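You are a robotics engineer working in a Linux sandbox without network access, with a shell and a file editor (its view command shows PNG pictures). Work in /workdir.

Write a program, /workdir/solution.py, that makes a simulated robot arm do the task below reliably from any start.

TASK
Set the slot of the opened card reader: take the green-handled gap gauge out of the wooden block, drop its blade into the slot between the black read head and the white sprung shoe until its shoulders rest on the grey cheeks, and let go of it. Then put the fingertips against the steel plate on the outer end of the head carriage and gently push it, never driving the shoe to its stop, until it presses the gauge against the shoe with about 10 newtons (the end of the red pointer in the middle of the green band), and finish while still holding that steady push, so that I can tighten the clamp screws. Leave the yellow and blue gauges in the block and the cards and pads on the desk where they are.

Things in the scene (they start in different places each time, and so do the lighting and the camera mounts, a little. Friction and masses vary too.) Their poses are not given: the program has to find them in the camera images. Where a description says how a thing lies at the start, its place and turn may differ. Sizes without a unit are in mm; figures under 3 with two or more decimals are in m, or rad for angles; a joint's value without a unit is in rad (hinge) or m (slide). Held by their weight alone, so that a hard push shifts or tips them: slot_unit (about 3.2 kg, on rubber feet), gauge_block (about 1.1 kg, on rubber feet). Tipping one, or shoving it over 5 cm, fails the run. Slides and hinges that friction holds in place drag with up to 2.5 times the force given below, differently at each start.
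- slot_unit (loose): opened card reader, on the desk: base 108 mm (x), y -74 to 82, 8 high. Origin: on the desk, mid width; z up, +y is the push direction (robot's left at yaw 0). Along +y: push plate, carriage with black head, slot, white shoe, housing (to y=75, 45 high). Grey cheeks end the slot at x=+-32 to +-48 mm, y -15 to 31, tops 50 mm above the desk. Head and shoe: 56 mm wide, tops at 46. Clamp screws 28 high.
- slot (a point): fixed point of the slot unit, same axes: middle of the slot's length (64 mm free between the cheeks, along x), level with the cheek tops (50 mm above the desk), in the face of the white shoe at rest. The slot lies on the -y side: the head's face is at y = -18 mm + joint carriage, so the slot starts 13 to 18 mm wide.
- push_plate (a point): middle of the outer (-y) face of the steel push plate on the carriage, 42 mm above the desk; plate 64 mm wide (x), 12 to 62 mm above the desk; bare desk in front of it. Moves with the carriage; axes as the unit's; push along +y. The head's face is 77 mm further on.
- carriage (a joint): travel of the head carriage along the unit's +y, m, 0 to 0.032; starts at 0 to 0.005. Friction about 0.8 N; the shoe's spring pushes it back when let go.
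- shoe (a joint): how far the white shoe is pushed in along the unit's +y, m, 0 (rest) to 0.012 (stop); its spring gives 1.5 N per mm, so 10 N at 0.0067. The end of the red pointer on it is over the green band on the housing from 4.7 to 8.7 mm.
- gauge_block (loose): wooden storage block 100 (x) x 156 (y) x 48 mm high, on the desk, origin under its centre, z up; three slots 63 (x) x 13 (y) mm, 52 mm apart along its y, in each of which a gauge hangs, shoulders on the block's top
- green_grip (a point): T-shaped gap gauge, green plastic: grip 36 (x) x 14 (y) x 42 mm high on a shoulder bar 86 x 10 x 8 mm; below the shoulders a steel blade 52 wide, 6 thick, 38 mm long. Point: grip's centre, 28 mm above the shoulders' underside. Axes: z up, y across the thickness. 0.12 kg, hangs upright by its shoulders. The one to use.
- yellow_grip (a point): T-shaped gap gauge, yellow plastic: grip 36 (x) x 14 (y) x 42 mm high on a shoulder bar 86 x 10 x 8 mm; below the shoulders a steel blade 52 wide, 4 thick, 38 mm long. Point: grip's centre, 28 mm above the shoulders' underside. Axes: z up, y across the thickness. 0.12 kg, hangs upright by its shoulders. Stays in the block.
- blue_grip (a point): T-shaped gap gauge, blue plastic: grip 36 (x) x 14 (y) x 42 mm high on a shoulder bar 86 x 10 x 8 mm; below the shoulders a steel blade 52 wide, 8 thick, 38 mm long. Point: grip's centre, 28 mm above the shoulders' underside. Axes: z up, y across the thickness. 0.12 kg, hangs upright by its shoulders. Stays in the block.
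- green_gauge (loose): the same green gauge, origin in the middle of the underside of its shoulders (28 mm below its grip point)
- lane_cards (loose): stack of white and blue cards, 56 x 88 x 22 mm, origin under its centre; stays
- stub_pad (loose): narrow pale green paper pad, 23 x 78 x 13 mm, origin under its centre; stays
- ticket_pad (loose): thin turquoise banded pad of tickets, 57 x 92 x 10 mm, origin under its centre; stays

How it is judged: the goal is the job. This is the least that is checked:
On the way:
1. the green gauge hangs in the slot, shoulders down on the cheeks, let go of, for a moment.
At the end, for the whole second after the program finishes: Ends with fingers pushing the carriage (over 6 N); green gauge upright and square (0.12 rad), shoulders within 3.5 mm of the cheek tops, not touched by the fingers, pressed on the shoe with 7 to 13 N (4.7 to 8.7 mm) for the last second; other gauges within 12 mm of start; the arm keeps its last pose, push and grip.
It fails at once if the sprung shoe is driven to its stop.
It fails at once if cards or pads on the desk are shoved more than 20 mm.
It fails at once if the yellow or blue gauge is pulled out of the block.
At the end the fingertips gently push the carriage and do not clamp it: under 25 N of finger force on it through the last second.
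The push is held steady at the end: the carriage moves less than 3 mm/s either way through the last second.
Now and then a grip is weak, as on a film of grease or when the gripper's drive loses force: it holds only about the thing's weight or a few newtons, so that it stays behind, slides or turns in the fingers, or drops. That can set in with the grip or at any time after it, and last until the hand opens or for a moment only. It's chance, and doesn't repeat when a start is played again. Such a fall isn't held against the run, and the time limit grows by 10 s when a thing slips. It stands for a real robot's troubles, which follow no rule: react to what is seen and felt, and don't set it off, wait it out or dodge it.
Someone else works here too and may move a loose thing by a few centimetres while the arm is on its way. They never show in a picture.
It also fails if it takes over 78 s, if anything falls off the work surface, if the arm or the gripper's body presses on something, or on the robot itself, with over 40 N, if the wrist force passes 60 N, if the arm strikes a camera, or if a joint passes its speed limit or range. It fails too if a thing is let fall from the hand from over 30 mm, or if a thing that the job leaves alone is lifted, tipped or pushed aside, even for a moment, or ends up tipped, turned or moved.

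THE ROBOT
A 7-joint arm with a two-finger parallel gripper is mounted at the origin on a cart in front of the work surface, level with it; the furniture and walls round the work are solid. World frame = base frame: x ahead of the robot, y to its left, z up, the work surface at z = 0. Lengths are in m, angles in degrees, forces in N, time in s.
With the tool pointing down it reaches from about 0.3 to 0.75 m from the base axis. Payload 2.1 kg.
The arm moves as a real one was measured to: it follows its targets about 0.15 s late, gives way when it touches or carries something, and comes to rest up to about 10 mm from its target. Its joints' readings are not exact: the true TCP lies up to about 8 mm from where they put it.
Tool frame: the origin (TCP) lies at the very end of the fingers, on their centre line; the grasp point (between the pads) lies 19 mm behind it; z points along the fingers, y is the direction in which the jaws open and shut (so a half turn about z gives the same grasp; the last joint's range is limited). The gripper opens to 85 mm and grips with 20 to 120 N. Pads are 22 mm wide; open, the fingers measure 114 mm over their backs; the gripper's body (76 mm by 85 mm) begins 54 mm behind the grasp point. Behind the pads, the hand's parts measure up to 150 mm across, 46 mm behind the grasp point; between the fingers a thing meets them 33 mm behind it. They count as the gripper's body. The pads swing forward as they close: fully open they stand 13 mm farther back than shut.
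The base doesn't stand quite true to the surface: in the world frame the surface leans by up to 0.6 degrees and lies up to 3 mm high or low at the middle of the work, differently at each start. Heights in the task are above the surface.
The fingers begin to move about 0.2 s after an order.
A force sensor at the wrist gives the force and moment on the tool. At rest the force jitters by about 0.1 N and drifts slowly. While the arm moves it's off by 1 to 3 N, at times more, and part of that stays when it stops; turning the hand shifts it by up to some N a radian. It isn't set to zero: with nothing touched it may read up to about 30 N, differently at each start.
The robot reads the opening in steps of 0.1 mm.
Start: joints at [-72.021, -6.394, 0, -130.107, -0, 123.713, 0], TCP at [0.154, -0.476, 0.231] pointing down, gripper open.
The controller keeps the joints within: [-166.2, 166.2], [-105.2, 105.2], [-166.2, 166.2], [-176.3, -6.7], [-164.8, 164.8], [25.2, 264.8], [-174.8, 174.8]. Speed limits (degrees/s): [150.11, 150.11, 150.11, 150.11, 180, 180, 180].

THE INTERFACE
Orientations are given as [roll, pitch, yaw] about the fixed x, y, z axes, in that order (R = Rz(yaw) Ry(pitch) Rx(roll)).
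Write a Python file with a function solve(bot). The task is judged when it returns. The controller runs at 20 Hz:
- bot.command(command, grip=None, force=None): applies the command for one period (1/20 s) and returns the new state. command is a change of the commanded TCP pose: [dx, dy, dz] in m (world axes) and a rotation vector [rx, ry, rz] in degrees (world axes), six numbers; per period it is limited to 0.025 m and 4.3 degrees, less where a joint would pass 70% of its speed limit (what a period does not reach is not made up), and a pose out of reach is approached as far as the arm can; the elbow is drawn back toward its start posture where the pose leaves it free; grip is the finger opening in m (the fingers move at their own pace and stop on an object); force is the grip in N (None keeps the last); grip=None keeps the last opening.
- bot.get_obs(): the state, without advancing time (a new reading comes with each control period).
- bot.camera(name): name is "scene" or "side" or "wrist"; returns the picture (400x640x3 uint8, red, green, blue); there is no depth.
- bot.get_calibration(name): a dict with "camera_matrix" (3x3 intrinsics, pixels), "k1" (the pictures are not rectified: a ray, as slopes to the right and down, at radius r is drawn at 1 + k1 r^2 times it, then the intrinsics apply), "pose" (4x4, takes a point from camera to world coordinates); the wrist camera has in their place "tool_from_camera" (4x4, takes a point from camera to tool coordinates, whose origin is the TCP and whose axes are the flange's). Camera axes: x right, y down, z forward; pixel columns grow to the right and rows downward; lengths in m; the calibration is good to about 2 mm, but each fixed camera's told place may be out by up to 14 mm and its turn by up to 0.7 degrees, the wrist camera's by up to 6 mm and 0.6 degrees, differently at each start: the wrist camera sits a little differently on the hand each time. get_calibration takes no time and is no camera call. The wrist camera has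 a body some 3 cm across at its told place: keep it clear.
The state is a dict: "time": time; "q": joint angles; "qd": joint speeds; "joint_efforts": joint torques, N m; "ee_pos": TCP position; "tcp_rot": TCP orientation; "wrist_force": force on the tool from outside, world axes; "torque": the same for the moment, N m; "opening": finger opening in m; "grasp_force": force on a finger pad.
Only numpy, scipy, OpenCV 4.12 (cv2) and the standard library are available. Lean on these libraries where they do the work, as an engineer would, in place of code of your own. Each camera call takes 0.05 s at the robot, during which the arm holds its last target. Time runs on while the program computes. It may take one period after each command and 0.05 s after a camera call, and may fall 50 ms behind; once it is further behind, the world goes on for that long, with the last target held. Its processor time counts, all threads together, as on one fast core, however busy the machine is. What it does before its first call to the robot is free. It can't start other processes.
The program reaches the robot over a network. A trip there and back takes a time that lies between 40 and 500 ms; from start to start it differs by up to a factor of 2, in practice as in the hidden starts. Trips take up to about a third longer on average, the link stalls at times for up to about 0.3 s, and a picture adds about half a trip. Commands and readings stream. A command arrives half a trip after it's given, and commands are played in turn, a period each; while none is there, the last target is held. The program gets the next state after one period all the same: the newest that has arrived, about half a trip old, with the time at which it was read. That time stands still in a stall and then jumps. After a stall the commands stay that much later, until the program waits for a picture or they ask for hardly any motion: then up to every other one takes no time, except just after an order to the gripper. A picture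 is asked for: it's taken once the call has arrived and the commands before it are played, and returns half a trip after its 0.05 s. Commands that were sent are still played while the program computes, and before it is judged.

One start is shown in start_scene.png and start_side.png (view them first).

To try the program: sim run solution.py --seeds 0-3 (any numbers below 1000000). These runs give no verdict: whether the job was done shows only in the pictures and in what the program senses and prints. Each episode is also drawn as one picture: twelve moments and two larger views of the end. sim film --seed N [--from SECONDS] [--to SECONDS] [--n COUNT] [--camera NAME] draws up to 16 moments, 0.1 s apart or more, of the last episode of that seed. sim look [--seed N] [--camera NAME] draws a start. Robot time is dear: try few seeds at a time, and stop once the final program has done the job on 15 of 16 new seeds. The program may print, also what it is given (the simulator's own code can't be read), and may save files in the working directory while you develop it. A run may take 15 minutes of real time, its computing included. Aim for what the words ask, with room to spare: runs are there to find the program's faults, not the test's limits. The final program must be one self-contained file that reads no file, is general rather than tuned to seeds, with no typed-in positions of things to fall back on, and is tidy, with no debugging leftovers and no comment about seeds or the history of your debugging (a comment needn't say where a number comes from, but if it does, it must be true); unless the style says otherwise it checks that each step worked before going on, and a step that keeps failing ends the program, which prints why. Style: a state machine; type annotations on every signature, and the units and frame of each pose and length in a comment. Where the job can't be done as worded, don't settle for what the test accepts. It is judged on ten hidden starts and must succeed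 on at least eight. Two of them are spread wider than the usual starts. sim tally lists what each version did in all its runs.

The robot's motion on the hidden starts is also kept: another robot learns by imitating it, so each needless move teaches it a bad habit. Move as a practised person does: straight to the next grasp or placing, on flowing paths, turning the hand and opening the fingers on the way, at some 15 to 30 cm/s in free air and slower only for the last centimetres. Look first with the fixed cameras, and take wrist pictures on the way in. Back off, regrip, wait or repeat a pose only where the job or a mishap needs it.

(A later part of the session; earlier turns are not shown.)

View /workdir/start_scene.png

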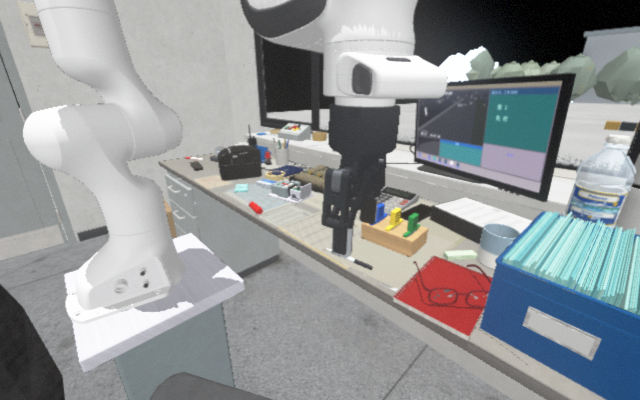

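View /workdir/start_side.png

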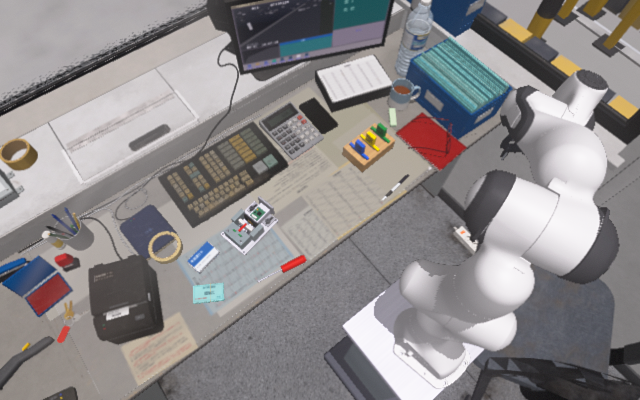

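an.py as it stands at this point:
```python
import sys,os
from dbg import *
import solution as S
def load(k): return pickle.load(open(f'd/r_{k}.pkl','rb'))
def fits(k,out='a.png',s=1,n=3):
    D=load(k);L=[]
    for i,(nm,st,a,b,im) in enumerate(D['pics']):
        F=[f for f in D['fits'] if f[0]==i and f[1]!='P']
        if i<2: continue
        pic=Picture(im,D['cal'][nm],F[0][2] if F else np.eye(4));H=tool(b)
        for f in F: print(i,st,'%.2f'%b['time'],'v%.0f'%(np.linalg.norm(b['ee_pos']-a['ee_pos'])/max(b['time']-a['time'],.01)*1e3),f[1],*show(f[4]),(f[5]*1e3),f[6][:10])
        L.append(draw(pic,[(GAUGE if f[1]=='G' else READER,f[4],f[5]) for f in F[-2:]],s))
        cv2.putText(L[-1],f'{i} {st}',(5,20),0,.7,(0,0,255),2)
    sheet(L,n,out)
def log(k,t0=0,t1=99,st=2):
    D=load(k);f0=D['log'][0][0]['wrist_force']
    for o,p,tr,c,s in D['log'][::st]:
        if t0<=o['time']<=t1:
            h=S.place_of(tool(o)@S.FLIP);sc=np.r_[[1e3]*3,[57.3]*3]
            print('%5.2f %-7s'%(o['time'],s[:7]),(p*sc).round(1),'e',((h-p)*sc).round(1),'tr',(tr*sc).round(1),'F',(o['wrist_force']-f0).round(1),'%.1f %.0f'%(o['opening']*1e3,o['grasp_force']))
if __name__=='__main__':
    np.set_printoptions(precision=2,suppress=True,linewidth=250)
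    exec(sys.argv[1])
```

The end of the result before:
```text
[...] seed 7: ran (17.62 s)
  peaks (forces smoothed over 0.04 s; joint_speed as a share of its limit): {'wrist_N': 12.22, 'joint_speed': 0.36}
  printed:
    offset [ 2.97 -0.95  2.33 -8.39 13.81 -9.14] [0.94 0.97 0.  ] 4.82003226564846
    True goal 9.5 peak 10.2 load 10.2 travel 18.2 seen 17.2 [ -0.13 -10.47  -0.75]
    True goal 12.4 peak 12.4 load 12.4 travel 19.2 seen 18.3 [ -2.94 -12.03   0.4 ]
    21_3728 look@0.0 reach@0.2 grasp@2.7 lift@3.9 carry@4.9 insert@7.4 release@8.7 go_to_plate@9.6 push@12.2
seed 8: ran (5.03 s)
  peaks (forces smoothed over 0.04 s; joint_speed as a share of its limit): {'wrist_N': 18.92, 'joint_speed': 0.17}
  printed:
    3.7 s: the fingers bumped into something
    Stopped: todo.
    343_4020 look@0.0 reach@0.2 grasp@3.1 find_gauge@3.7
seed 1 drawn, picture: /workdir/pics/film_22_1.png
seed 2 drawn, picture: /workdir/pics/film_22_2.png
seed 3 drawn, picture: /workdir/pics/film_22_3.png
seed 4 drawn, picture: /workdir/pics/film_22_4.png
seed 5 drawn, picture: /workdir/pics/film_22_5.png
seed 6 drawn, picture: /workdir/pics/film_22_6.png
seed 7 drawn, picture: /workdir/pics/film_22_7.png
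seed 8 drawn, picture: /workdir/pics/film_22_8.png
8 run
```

```bash
cd /workdir; python3 an.py "fits('266_3927','a.png');fits('343_4020','b.png');log('343_4020',2);fits('175_4021','c.png');log('175_4021',6,9,3);log('175_4021',13,20,3)"
```

View /workdir/a.png

View /workdir/b.png

View /workdir/c.png

```text
2 reach 2.49 v132 G [ 616.03 -334.97   51.23] [-0.35 -0.    3.64] [0. 0.] [1.   0.78 0.  ]
3 reach 3.20 v189 G [ 617.92 -333.35   52.75] [-0.37 -0.21  3.75] [0. 0.] [1.   0.96 0.  ]
4 lift 5.42 v146 G [ 621.83 -331.55  135.77] [-0.35 -0.51  3.8 ] [0. 0.] [0.97 1.   0.  ]
5 carry 7.67 v117 G [547.19 159.5  151.49] [  0.4   -0.34 -15.4 ] [0. 0.] [1.   0.96 0.  ]
5 carry 7.67 v117 R [561.46 163.41   2.03] [  0.48  -1.35 -17.31] [2.17 0.  ] [0.99 0.98 0.66 0.59 0.5  0.62 0.   1.   0.72 1.  ]
6 carry 8.38 v118 G [558.14 168.54 121.44] [  0.26  -0.24 -17.22] [0. 0.] [0.97 0.57 0.  ]
2 reach 2.20 v143 G [ 531.45 -175.14   51.43] [ -0.31  -0.35 -19.9 ] [0. 0.] [0.99 1.   0.  ]
3 reach 3.14 v179 G [ 529.79 -178.32   62.3 ] [ -0.52  -0.57 -20.62] [0. 0.] [1.   0.88 0.  ]
 2.06 reach   [ 507.3 -200.3  192.1    0.     0.   -27.1] e [-23.5 -11.2   9.1   0.8  -0.3  -1.8] tr [ 3.9 -5.1 -1.1 -0.3 -0.3  0.1] F [ 1.7  0.2 -0.4] 32.1 0
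 2.20 reach   [ 511.5 -196.9  187.1    0.     0.   -26.9] e [-9.6 -5.1  6.8  0.5  0.1 -0.2] tr [ 4.9 -5.6 -1.  -0.5 -0.2  0.1] F [ 1.9 -0.2  0.1] 32.1 0
 2.20 reach   [ 515.9 -192.6  177.5    0.     0.   -25.9] e [-14.   -9.5  16.5   0.5   0.1  -1.2] tr [ 5.5 -5.7 -0.8 -0.6 -0.1  0.1] F [ 1.9 -0.2  0.1] 32.1 0
 2.48 reach   [ 520.7 -187.4  164.4    0.     0.   -24.4] e [ -8.3 -13.2  23.1   0.3   0.4  -2. ] tr [ 6.1 -5.8 -0.7 -0.7 -0.1  0.1] F [ 1.3 -0.4 -0.1] 32.1 0
 2.58 reach   [ 525.2 -182.2  149.6    0.     0.   -22.6] e [-12.6 -19.5  38.5   0.3   0.3  -3.8] tr [ 6.3 -4.8 -0.6 -0.7 -0.1  0.2] F [ 1.2 -0.7  0.3] 32.1 0
 2.67 reach   [ 528.9 -177.9  135.2    0.     0.   -21. ] e [-15.6 -21.5  51.7   0.3   0.4  -5.1] tr [ 6.7 -3.5 -0.6 -0.8 -0.1  0.3] F [ 1.1 -1.   0.6] 32.1 0
 2.77 reach   [ 531.1 -175.3  123.1    0.     0.   -20. ] e [-14.7 -18.4  57.6   0.1   0.5  -5.2] tr [ 7.7 -1.8 -0.7 -0.9 -0.2  0.6] F [ 1.  -0.8  1. ] 32.1 0
 3.19 grasp   [ 531.1 -175.5  115.2    0.     0.   -20. ] e [4.4 8.1 3.  0.  0.7 0.3] tr [ 8.4 -1.2 -1.4 -1.  -0.3  1. ] F [ 1.8  0.9 -1.6] 32.1 0
 3.29 grasp   [ 529.9 -177.6  111.4    0.     0.   -20.5] e [ 7.4 11.5  0.6 -0.   0.6  1.3] tr [ 7.2 -3.3 -0.3 -1.1 -0.5  0.9] F [ 2.   1.4 -1.3] 32.1 0
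 3.39 grasp   [ 529.7 -178.1  106.5    0.     0.   -20.6] e [ 6.7  5.2  5.  -0.2  0.4  0.8] tr [ 5.5 -5.6  0.6 -1.1 -0.7  0.7] F [ 2.4  0.2 -0.1] 32.1 0
 3.49 grasp   [ 529.7 -178.1   99.5    0.     0.   -20.6] e [ 3.8 -5.2 11.1 -0.4  0.2  0.1] tr [ 4.1 -5.9  0.7 -1.1 -0.8  0.6] F [ 1.5 -0.9  0.2] 32.1 0
 3.59 grasp   [ 529.7 -178.1   92.3    0.     0.   -20.6] e [ 0.2 -9.7 14.9 -0.5  0.2 -0.2] tr [ 3.3 -4.   0.6 -1.  -0.9  0.7] F [ 1.3 -1.5  0.8] 32.1 0
 3.69 grasp   [ 529.7 -178.1   86.6    0.     0.   -20.6] e [-1.8 -6.1 15.  -0.5  0.1  0. ] tr [ 3.5 -1.5  0.3 -0.9 -1.   0.7] F [-1.2  1.7 23.3] 32.1 14
2 reach 2.34 v143 G [ 619.58 -378.23   55.13] [-1.16  0.12  0.63] [0. 0.] [0.97 0.87 0.  ]
3 reach 3.06 v175 G [ 621.1  -376.55   57.1 ] [-1.03  0.22  1.13] [0. 0.] [1.   0.77 0.  ]
4 lift 5.41 v186 G [ 624.4  -378.95  124.64] [-0.73  0.11  1.08] [0. 0.] [0.97 1.   0.  ]
5 carry 8.07 v114 G [509.94 200.26 152.72] [  0.42  -0.17 -20.03] [0. 0.] [0.91 0.67 0.  ]
5 carry 8.07 v114 R [528.15 232.04   3.64] [ -0.05  -0.96 -17.  ] [3.34 0.  ] [0.9  0.82 0.71 0.7  0.5  0.62 0.   1.   0.64 0.97]
6 carry 8.83 v107 G [520.14 232.48 122.42] [ -0.31  -0.26 -17.78] [0. 0.] [0.94 0.83 0.  ]
6 carry 8.83 v107 R [527.84 232.9    3.68] [ -0.24  -1.01 -17.26] [3.13 0.  ] [0.87 0.93 0.88 0.64 0.5  0.62 0.   1.   1.   1.  ]
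7 release 11.10 v140 G [527.07 235.59  59.15] [ -0.46   0.6  -17.86] [0. 0.] [0.96 1.   0.  ]
7 release 11.10 v140 R [524.23 234.01   5.46] [ -0.44  -0.81 -17.15] [3.14 0.  ] [0.79 0.89 0.42 0.54 0.5  0.5  0.   1.   1.   1.  ]
8 go_to_plate 12.86 v60 R [524.38 235.95   5.59] [ -0.72  -0.55 -16.37] [3.15 0.  ] [0.87 0.5  0.59 0.   0.   0.   0.   0.   0.83 1.  ]
8 go_to_plate 12.86 v60 R [524.34 236.39   4.99] [ -0.79  -0.27 -16.43] [2.73 0.  ] [0.93 0.62 0.63 0.   0.   0.   0.   0.   0.83 1.  ]
9 push 16.27 v0 R [524.59 236.18   5.34] [ -0.87   0.03 -16.72] [16.88  5.43] [0.85 0.61 0.65 0.   0.   0.   0.   0.   0.89 1.  ]
9 push 16.27 v0 R [524.87 236.57   5.26] [ -0.13  -0.2  -16.82] [16.91  5.43] [1.   0.76 0.75 0.   0.   0.   0.   0.   0.82 1.  ]
10 push 18.14 v0 R [524.72 236.42   5.37] [ -0.53   0.01 -16.74] [18.7   7.47] [0.96 0.58 0.63 0.   0.   0.   0.   0.   0.93 1.  ]
10 push 18.14 v0 R [524.93 236.62   5.1 ] [ -0.39  -0.24 -16.82] [18.52  7.47] [1.   0.79 0.79 0.   0.   0.   0.   0.   0.96 1.  ]
 6.11 carry   [ 598.3 -247.   169.8   -0.    -0.2   -3. ] e [ 22.  -62.7  -7.5   0.6   1.    3.8] tr [-0.2 -4.7  2.   0.  -0.6 -0.1] F [ 2.3 -8.7 -1.4] 13.3 52
 6.26 carry   [ 590.9 -204.9  169.7   -0.    -0.3   -4.6] e [ 21.  -71.1   0.7   0.4   1.1   4.1] tr [-1.8 -4.9  2.6 -0.  -0.7 -0.2] F [ 0.9 -1.2 -0.9] 13.3 52
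 6.41 carry   [ 582.8 -159.4  169.6   -0.    -0.4   -6.4] e [ 18.2 -70.2  -0.5   0.5   1.6   4.5] tr [-2.7 -5.   2.5 -0.1 -0.8 -0.3] F [ 2.7 -0.2 -1.7] 13.3 52
 6.56 carry   [ 574.4 -111.8  169.5   -0.    -0.5   -8.3] e [ 16.6 -72.3  -3.4   0.3   1.7   4.7] tr [-3.4 -5.1  2.7 -0.2 -1.  -0.3] F [ 2.  -0.  -1.8] 13.3 52
 6.71 carry   [565.9 -63.3 169.3  -0.   -0.6 -10.3] e [ 15.3 -73.9  -3.4   0.    1.5   4.8] tr [-3.8 -5.1  3.2 -0.2 -1.2 -0.4] F [ 1.  -0.6 -2. ] 13.3 52
 6.86 carry   [557.3 -15.  169.1  -0.   -0.7 -12.2] e [ 13.7 -72.6  -1.9  -0.2   1.2   4.8] tr [-4.  -5.1  3.6 -0.2 -1.3 -0.5] F [ 0.9  0.3 -1.4] 13.3 52
 7.01 carry   [549.   31.9 168.8  -0.   -0.8 -14. ] e [ 11.3 -69.9  -0.9  -0.3   0.9   4.7] tr [-4.  -5.1  3.8 -0.2 -1.4 -0.6] F [ 2.4 -0.1 -1.1] 13.3 52
 7.16 carry   [541.2  76.2 168.5  -0.1  -0.9 -15.7] e [  8.9 -66.2  -0.7  -0.4   0.7   4.4] tr [-3.8 -5.1  4.  -0.2 -1.5 -0.7] F [ 0.7 -1.1 -2. ] 13.3 52
 7.31 carry   [534.1 116.7 168.2  -0.1  -1.  -17.2] e [  6.8 -61.   -0.5  -0.3   0.4   3.9] tr [-3.3 -5.   4.2 -0.1 -1.6 -0.8] F [ 2.6 -0.1 -0.7] 13.3 52
 7.46 carry   [527.8 152.3 167.8  -0.1  -1.1 -18.5] e [  4.9 -53.9   0.   -0.1   0.3   3.2] tr [-2.6 -4.8  4.3 -0.1 -1.6 -1. ] F [ 0.8  0.5 -0.8] 13.3 52
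 7.61 carry   [522.6 181.6 167.4  -0.1  -1.1 -19.5] e [  2.4 -45.3   0.8   0.1   0.2   2.4] tr [-1.5 -4.5  4.4 -0.1 -1.7 -1.2] F [ 1.1  0.1 -0.4] 13.3 52
 7.76 carry   [518.7 203.5 167.   -0.1  -1.2 -20.1] e [ -1.9 -35.8   1.8   0.4   0.1   1.4] tr [ 0.3 -4.1  4.2 -0.2 -1.7 -1.4] F [ 1.2 -0.6 -1.4] 13.3 52
 7.91 carry   [516.4 216.9 166.5  -0.1  -1.2 -20.4] e [ -4.8 -25.7   4.4   0.4  -0.3   0.3] tr [ 3.4 -3.2  3.5 -0.3 -1.6 -1.5] F [ 0.7  0.9 -1.3] 13.3 52
 8.22 carry   [517.6 224.6 161.5  -0.1  -1.4 -19.9] e [-3.1 -8.8  7.1  0.4 -0.5 -1.3] tr [ 4.8 -3.   2.6 -0.3 -1.2 -1.3] F [ 0.8  0.  -1.4] 13.3 52
 8.37 carry   [522.3 230.1 150.4  -0.1  -1.8 -18.9] e [ -6.1 -13.7  14.8   0.4   0.2  -2.3] tr [ 5.  -2.4  2.7 -0.4 -0.9 -1.1] F [ 0.6 -0.7 -1.2] 13.3 52
 8.52 carry   [527.3 233.3 137.5  -0.1  -2.3 -17.8] e [-11.6 -11.1  21.7  -0.    0.9  -2.3] tr [ 5.2 -0.2  3.  -0.5 -0.8 -0.8] F [-0.4 -0.8 -1.3] 13.3 52
 8.67 carry   [529.7 234.4 127.2  -0.1  -2.5 -17.4] e [-11.2  -4.5  21.1  -0.3   1.   -1.4] tr [ 7.2  1.7  2.7 -0.5 -1.  -0.5] F [ 1.2  0.2 -1.1] 13.3 52
 8.98 insert  [529.6 234.7 120.8  -0.2  -2.5 -17.5] e [ 1.  -0.1  4.1 -0.2  0.3 -0.1] tr [ 8.   1.6  2.5 -0.4 -1.2 -0.4] F [ 1.4 -0.2 -2.3] 13.3 52
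13.06 go_to_p [ 494.4  137.    78.3    0.5    7.3 -106.7] e [-4.4 -4.   9.2  0.7  0.9 -1.1] tr [-0.2  1.6  5.   1.1 -1.7 -2. ] F [-0.3  0.7  0.2] 0.0 0
13.21 go_to_p [ 495.4  138.9   69.4    0.3    7.2 -106.4] e [-5.7 -5.1 17.9  0.9  1.  -1.5] tr [ 1.1  2.2  5.   0.9 -1.4 -1.6] F [0.2 0.7 0.2] 0.0 0
13.36 go_to_p [ 495.4  138.9   59.2    0.3    7.2 -106.4] e [-7.1 -1.8 23.7  0.5  0.8 -1.2] tr [ 3.2  3.2  4.1  0.7 -1.1 -1.1] F [-1.1  1.   0.5] 0.0 0
13.51 go_to_p [ 495.4  138.9   49.     0.3    7.2 -106.4] e [-6.7  1.  23.5 -0.2  0.3 -0.9] tr [ 6.1  3.4  2.9  0.4 -0.9 -0.7] F [-0.6  0.9  0.5] 0.0 0
13.66 go_to_p [ 495.4  138.9   44.4    0.3    7.2 -106.4] e [-3.1  1.4 14.9 -0.4 -0.2 -0.9] tr [ 8.5  2.9  0.2  0.4 -1.  -0.3] F [-0.7  1.1  0.3] 0.0 0
13.81 push    [ 496.1  141.3   44.3    0.3    7.2 -106.4] e [-0.4 -2.8  2.4 -0.2 -0.5 -0.5] tr [ 9.3  2.5 -2.6  0.5 -1.2  0.1] F [ 0.1  0.4 -0.4] 0.0 0
13.96 push    [ 497.1  144.6   44.3    0.3    7.2 -106.4] e [ 0.4 -6.8 -5.  -0.  -0.5 -0.1] tr [ 8.9  2.9 -2.2  0.7 -1.3  0.2] F [-0.3  0.3 -0.4] 0.0 0
14.11 push    [ 497.9  147.3   44.3    0.3    7.2 -106.4] e [ 1.  -4.9 -4.2  0.1 -0.2  0.2] tr [ 8.1  3.9  0.1  0.9 -1.3  0.2] F [ 0.3  1.1 -0.2] 0.0 0
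14.26 push    [ 498.7  150.1   44.2    0.3    7.2 -106.4] e [ 2.3 -2.3 -2.   0.4  0.1  0.6] tr [ 6.9  4.   1.7  0.9 -1.3  0.1] F [-0.1 -0.6 -1.6] 0.0 1
14.41 push    [ 499.5  152.8   44.2    0.3    7.2 -106.4] e [ 1.5 -4.5 -1.9  0.3  0.2  0.6] tr [ 5.6  3.9  2.6  0.9 -1.1 -0.2] F [ 0.1 -1.2 -1.4] 0.0 1
14.56 push    [ 500.3  155.5   44.1    0.3    7.2 -106.4] e [ 0.8 -6.  -1.6  0.4  0.2  0.7] tr [ 4.6  4.6  3.4  0.9 -0.9 -0.4] F [ 0.3 -1.8 -1.4] 0.0 1
14.71 push    [ 500.6  156.4   44.1    0.3    7.2 -106.4] e [ 0.9 -3.5 -0.8  0.4  0.4  0.4] tr [ 4.3  4.9  3.7  0.9 -0.9 -0.5] F [-0.  -1.7 -2.2] 0.0 1
14.86 push    [ 500.6  156.4   44.1    0.3    7.2 -106.4] e [1.2 0.5 0.2 0.3 0.5 0.1] tr [ 4.3  4.9  3.7  0.9 -0.9 -0.5] F [ 0.5 -2.6 -2.8] 0.0 2
15.01 push    [ 500.6  156.4   44.1    0.3    7.2 -106.4] e [ 1.3  1.2  0.4  0.3  0.6 -0.2] tr [ 4.3  4.9  3.7  0.9 -0.9 -0.5] F [ 0.5 -3.9 -3.4] 0.0 2
15.16 push    [ 500.6  156.4   44.1    0.3    7.2 -106.4] e [ 1.5  2.2  0.4  0.3  0.6 -0.3] tr [ 4.3  4.9  3.7  0.9 -0.9 -0.5] F [ 0.1 -5.2 -3.3] 0.0 3
15.31 push    [ 500.6  156.4   44.1    0.3    7.2 -106.4] e [ 1.9  3.2  0.3  0.3  0.6 -0.4] tr [ 4.3  4.9  3.7  0.9 -0.9 -0.5] F [-1.1 -6.4 -1.5] 0.0 3
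15.46 push    [ 500.6  156.4   44.1    0.3    7.2 -106.4] e [ 2.1  3.9  0.3  0.3  0.6 -0.4] tr [ 4.3  4.9  3.7  0.9 -0.9 -0.5] F [-2.4 -7.2  0. ] 0.0 4
15.61 push    [ 500.6  156.4   44.1    0.3    7.2 -106.4] e [ 2.3  4.4  0.3  0.3  0.5 -0.4] tr [ 4.3  4.9  3.7  0.9 -0.9 -0.5] F [-2.7 -7.8  0.5] 0.0 4
15.76 push    [ 500.6  156.4   44.1    0.3    7.2 -106.4] e [ 2.3  4.6  0.3  0.3  0.5 -0.4] tr [ 4.3  4.9  3.7  0.9 -0.9 -0.5] F [-2.7 -8.1  0.6] 0.0 5
15.91 push    [ 500.6  156.4   44.1    0.3    7.2 -106.4] e [ 2.4  4.8  0.4  0.4  0.4 -0.4] tr [ 4.3  4.9  3.7  0.9 -0.9 -0.5] F [-2.8 -8.4  0.3] 0.0 5
16.06 push    [ 500.6  156.4   44.1    0.3    7.2 -106.4] e [ 2.4  4.9  0.3  0.4  0.4 -0.4] tr [ 4.3  4.9  3.7  0.9 -0.9 -0.5] F [-3.  -8.7  0.3] 0.0 5
16.38 push    [ 500.6  156.4   44.1    0.3    7.2 -106.4] e [ 2.4  4.9  0.3  0.4  0.4 -0.4] tr [ 4.3  4.9  3.7  0.9 -0.9 -0.5] F [-2.9 -8.5  0.2] 0.0 5
16.52 push    [ 500.6  156.4   44.1    0.3    7.2 -106.4] e [ 2.5  5.1  0.4  0.4  0.4 -0.4] tr [ 4.3  4.9  3.7  0.9 -0.9 -0.5] F [-3.  -9.   0.1] 0.0 5
16.68 push    [ 500.6  156.4   44.1    0.3    7.2 -106.4] e [ 2.6  5.5  0.4  0.4  0.3 -0.4] tr [ 4.3  4.9  3.7  0.9 -0.9 -0.5] F [-3.2 -9.6  0.2] 0.0 5
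16.82 push    [ 500.6  156.4   44.1    0.3    7.2 -106.4] e [ 2.7  5.9  0.4  0.4  0.3 -0.4] tr [ 4.3  4.9  3.7  0.9 -0.9 -0.5] F [-3.5 -9.9  0.3] 0.0 5
16.98 push    [ 500.6  156.4   44.1    0.3    7.2 -106.4] e [ 2.8  6.1  0.5  0.4  0.3 -0.4] tr [ 4.3  4.9  3.7  0.9 -0.9 -0.5] F [ -3.6 -10.3   0.2] 0.0 6
17.12 push    [ 500.6  156.4   44.1    0.3    7.2 -106.4] e [ 2.9  6.3  0.4  0.5  0.2 -0.4] tr [ 4.3  4.9  3.7  0.9 -0.9 -0.5] F [ -3.8 -10.4   0.1] 0.0 6
17.27 push    [ 500.6  156.4   44.1    0.3    7.2 -106.4] e [ 2.9  6.5  0.4  0.5  0.2 -0.4] tr [ 4.3  4.9  3.7  0.9 -0.9 -0.5] F [ -3.8 -10.8   0.1] 0.0 6
17.43 push    [ 500.6  156.4   44.1    0.3    7.2 -106.4] e [ 2.9  6.6  0.4  0.5  0.2 -0.4] tr [ 4.3  4.9  3.7  0.9 -0.9 -0.5] F [ -3.8 -10.9  -0.2] 0.0 6
17.57 push    [ 500.6  156.4   44.1    0.3    7.2 -106.4] e [ 3.   6.7  0.5  0.5  0.2 -0.5] tr [ 4.3  4.9  3.7  0.9 -0.9 -0.5] F [ -3.6 -11.   -0.1] 0.0 6
17.73 push    [ 500.6  156.4   44.1    0.3    7.2 -106.4] e [ 3.   6.8  0.5  0.5  0.2 -0.5] tr [ 4.3  4.9  3.7  0.9 -0.9 -0.5] F [ -3.7 -11.1  -0.2] 0.0 6
17.88 push    [ 500.6  156.4   44.1    0.3    7.2 -106.4] e [ 3.   6.8  0.5  0.5  0.2 -0.5] tr [ 4.3  4.9  3.7  0.9 -0.9 -0.5] F [ -3.7 -11.1  -0.3] 0.0 6
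```

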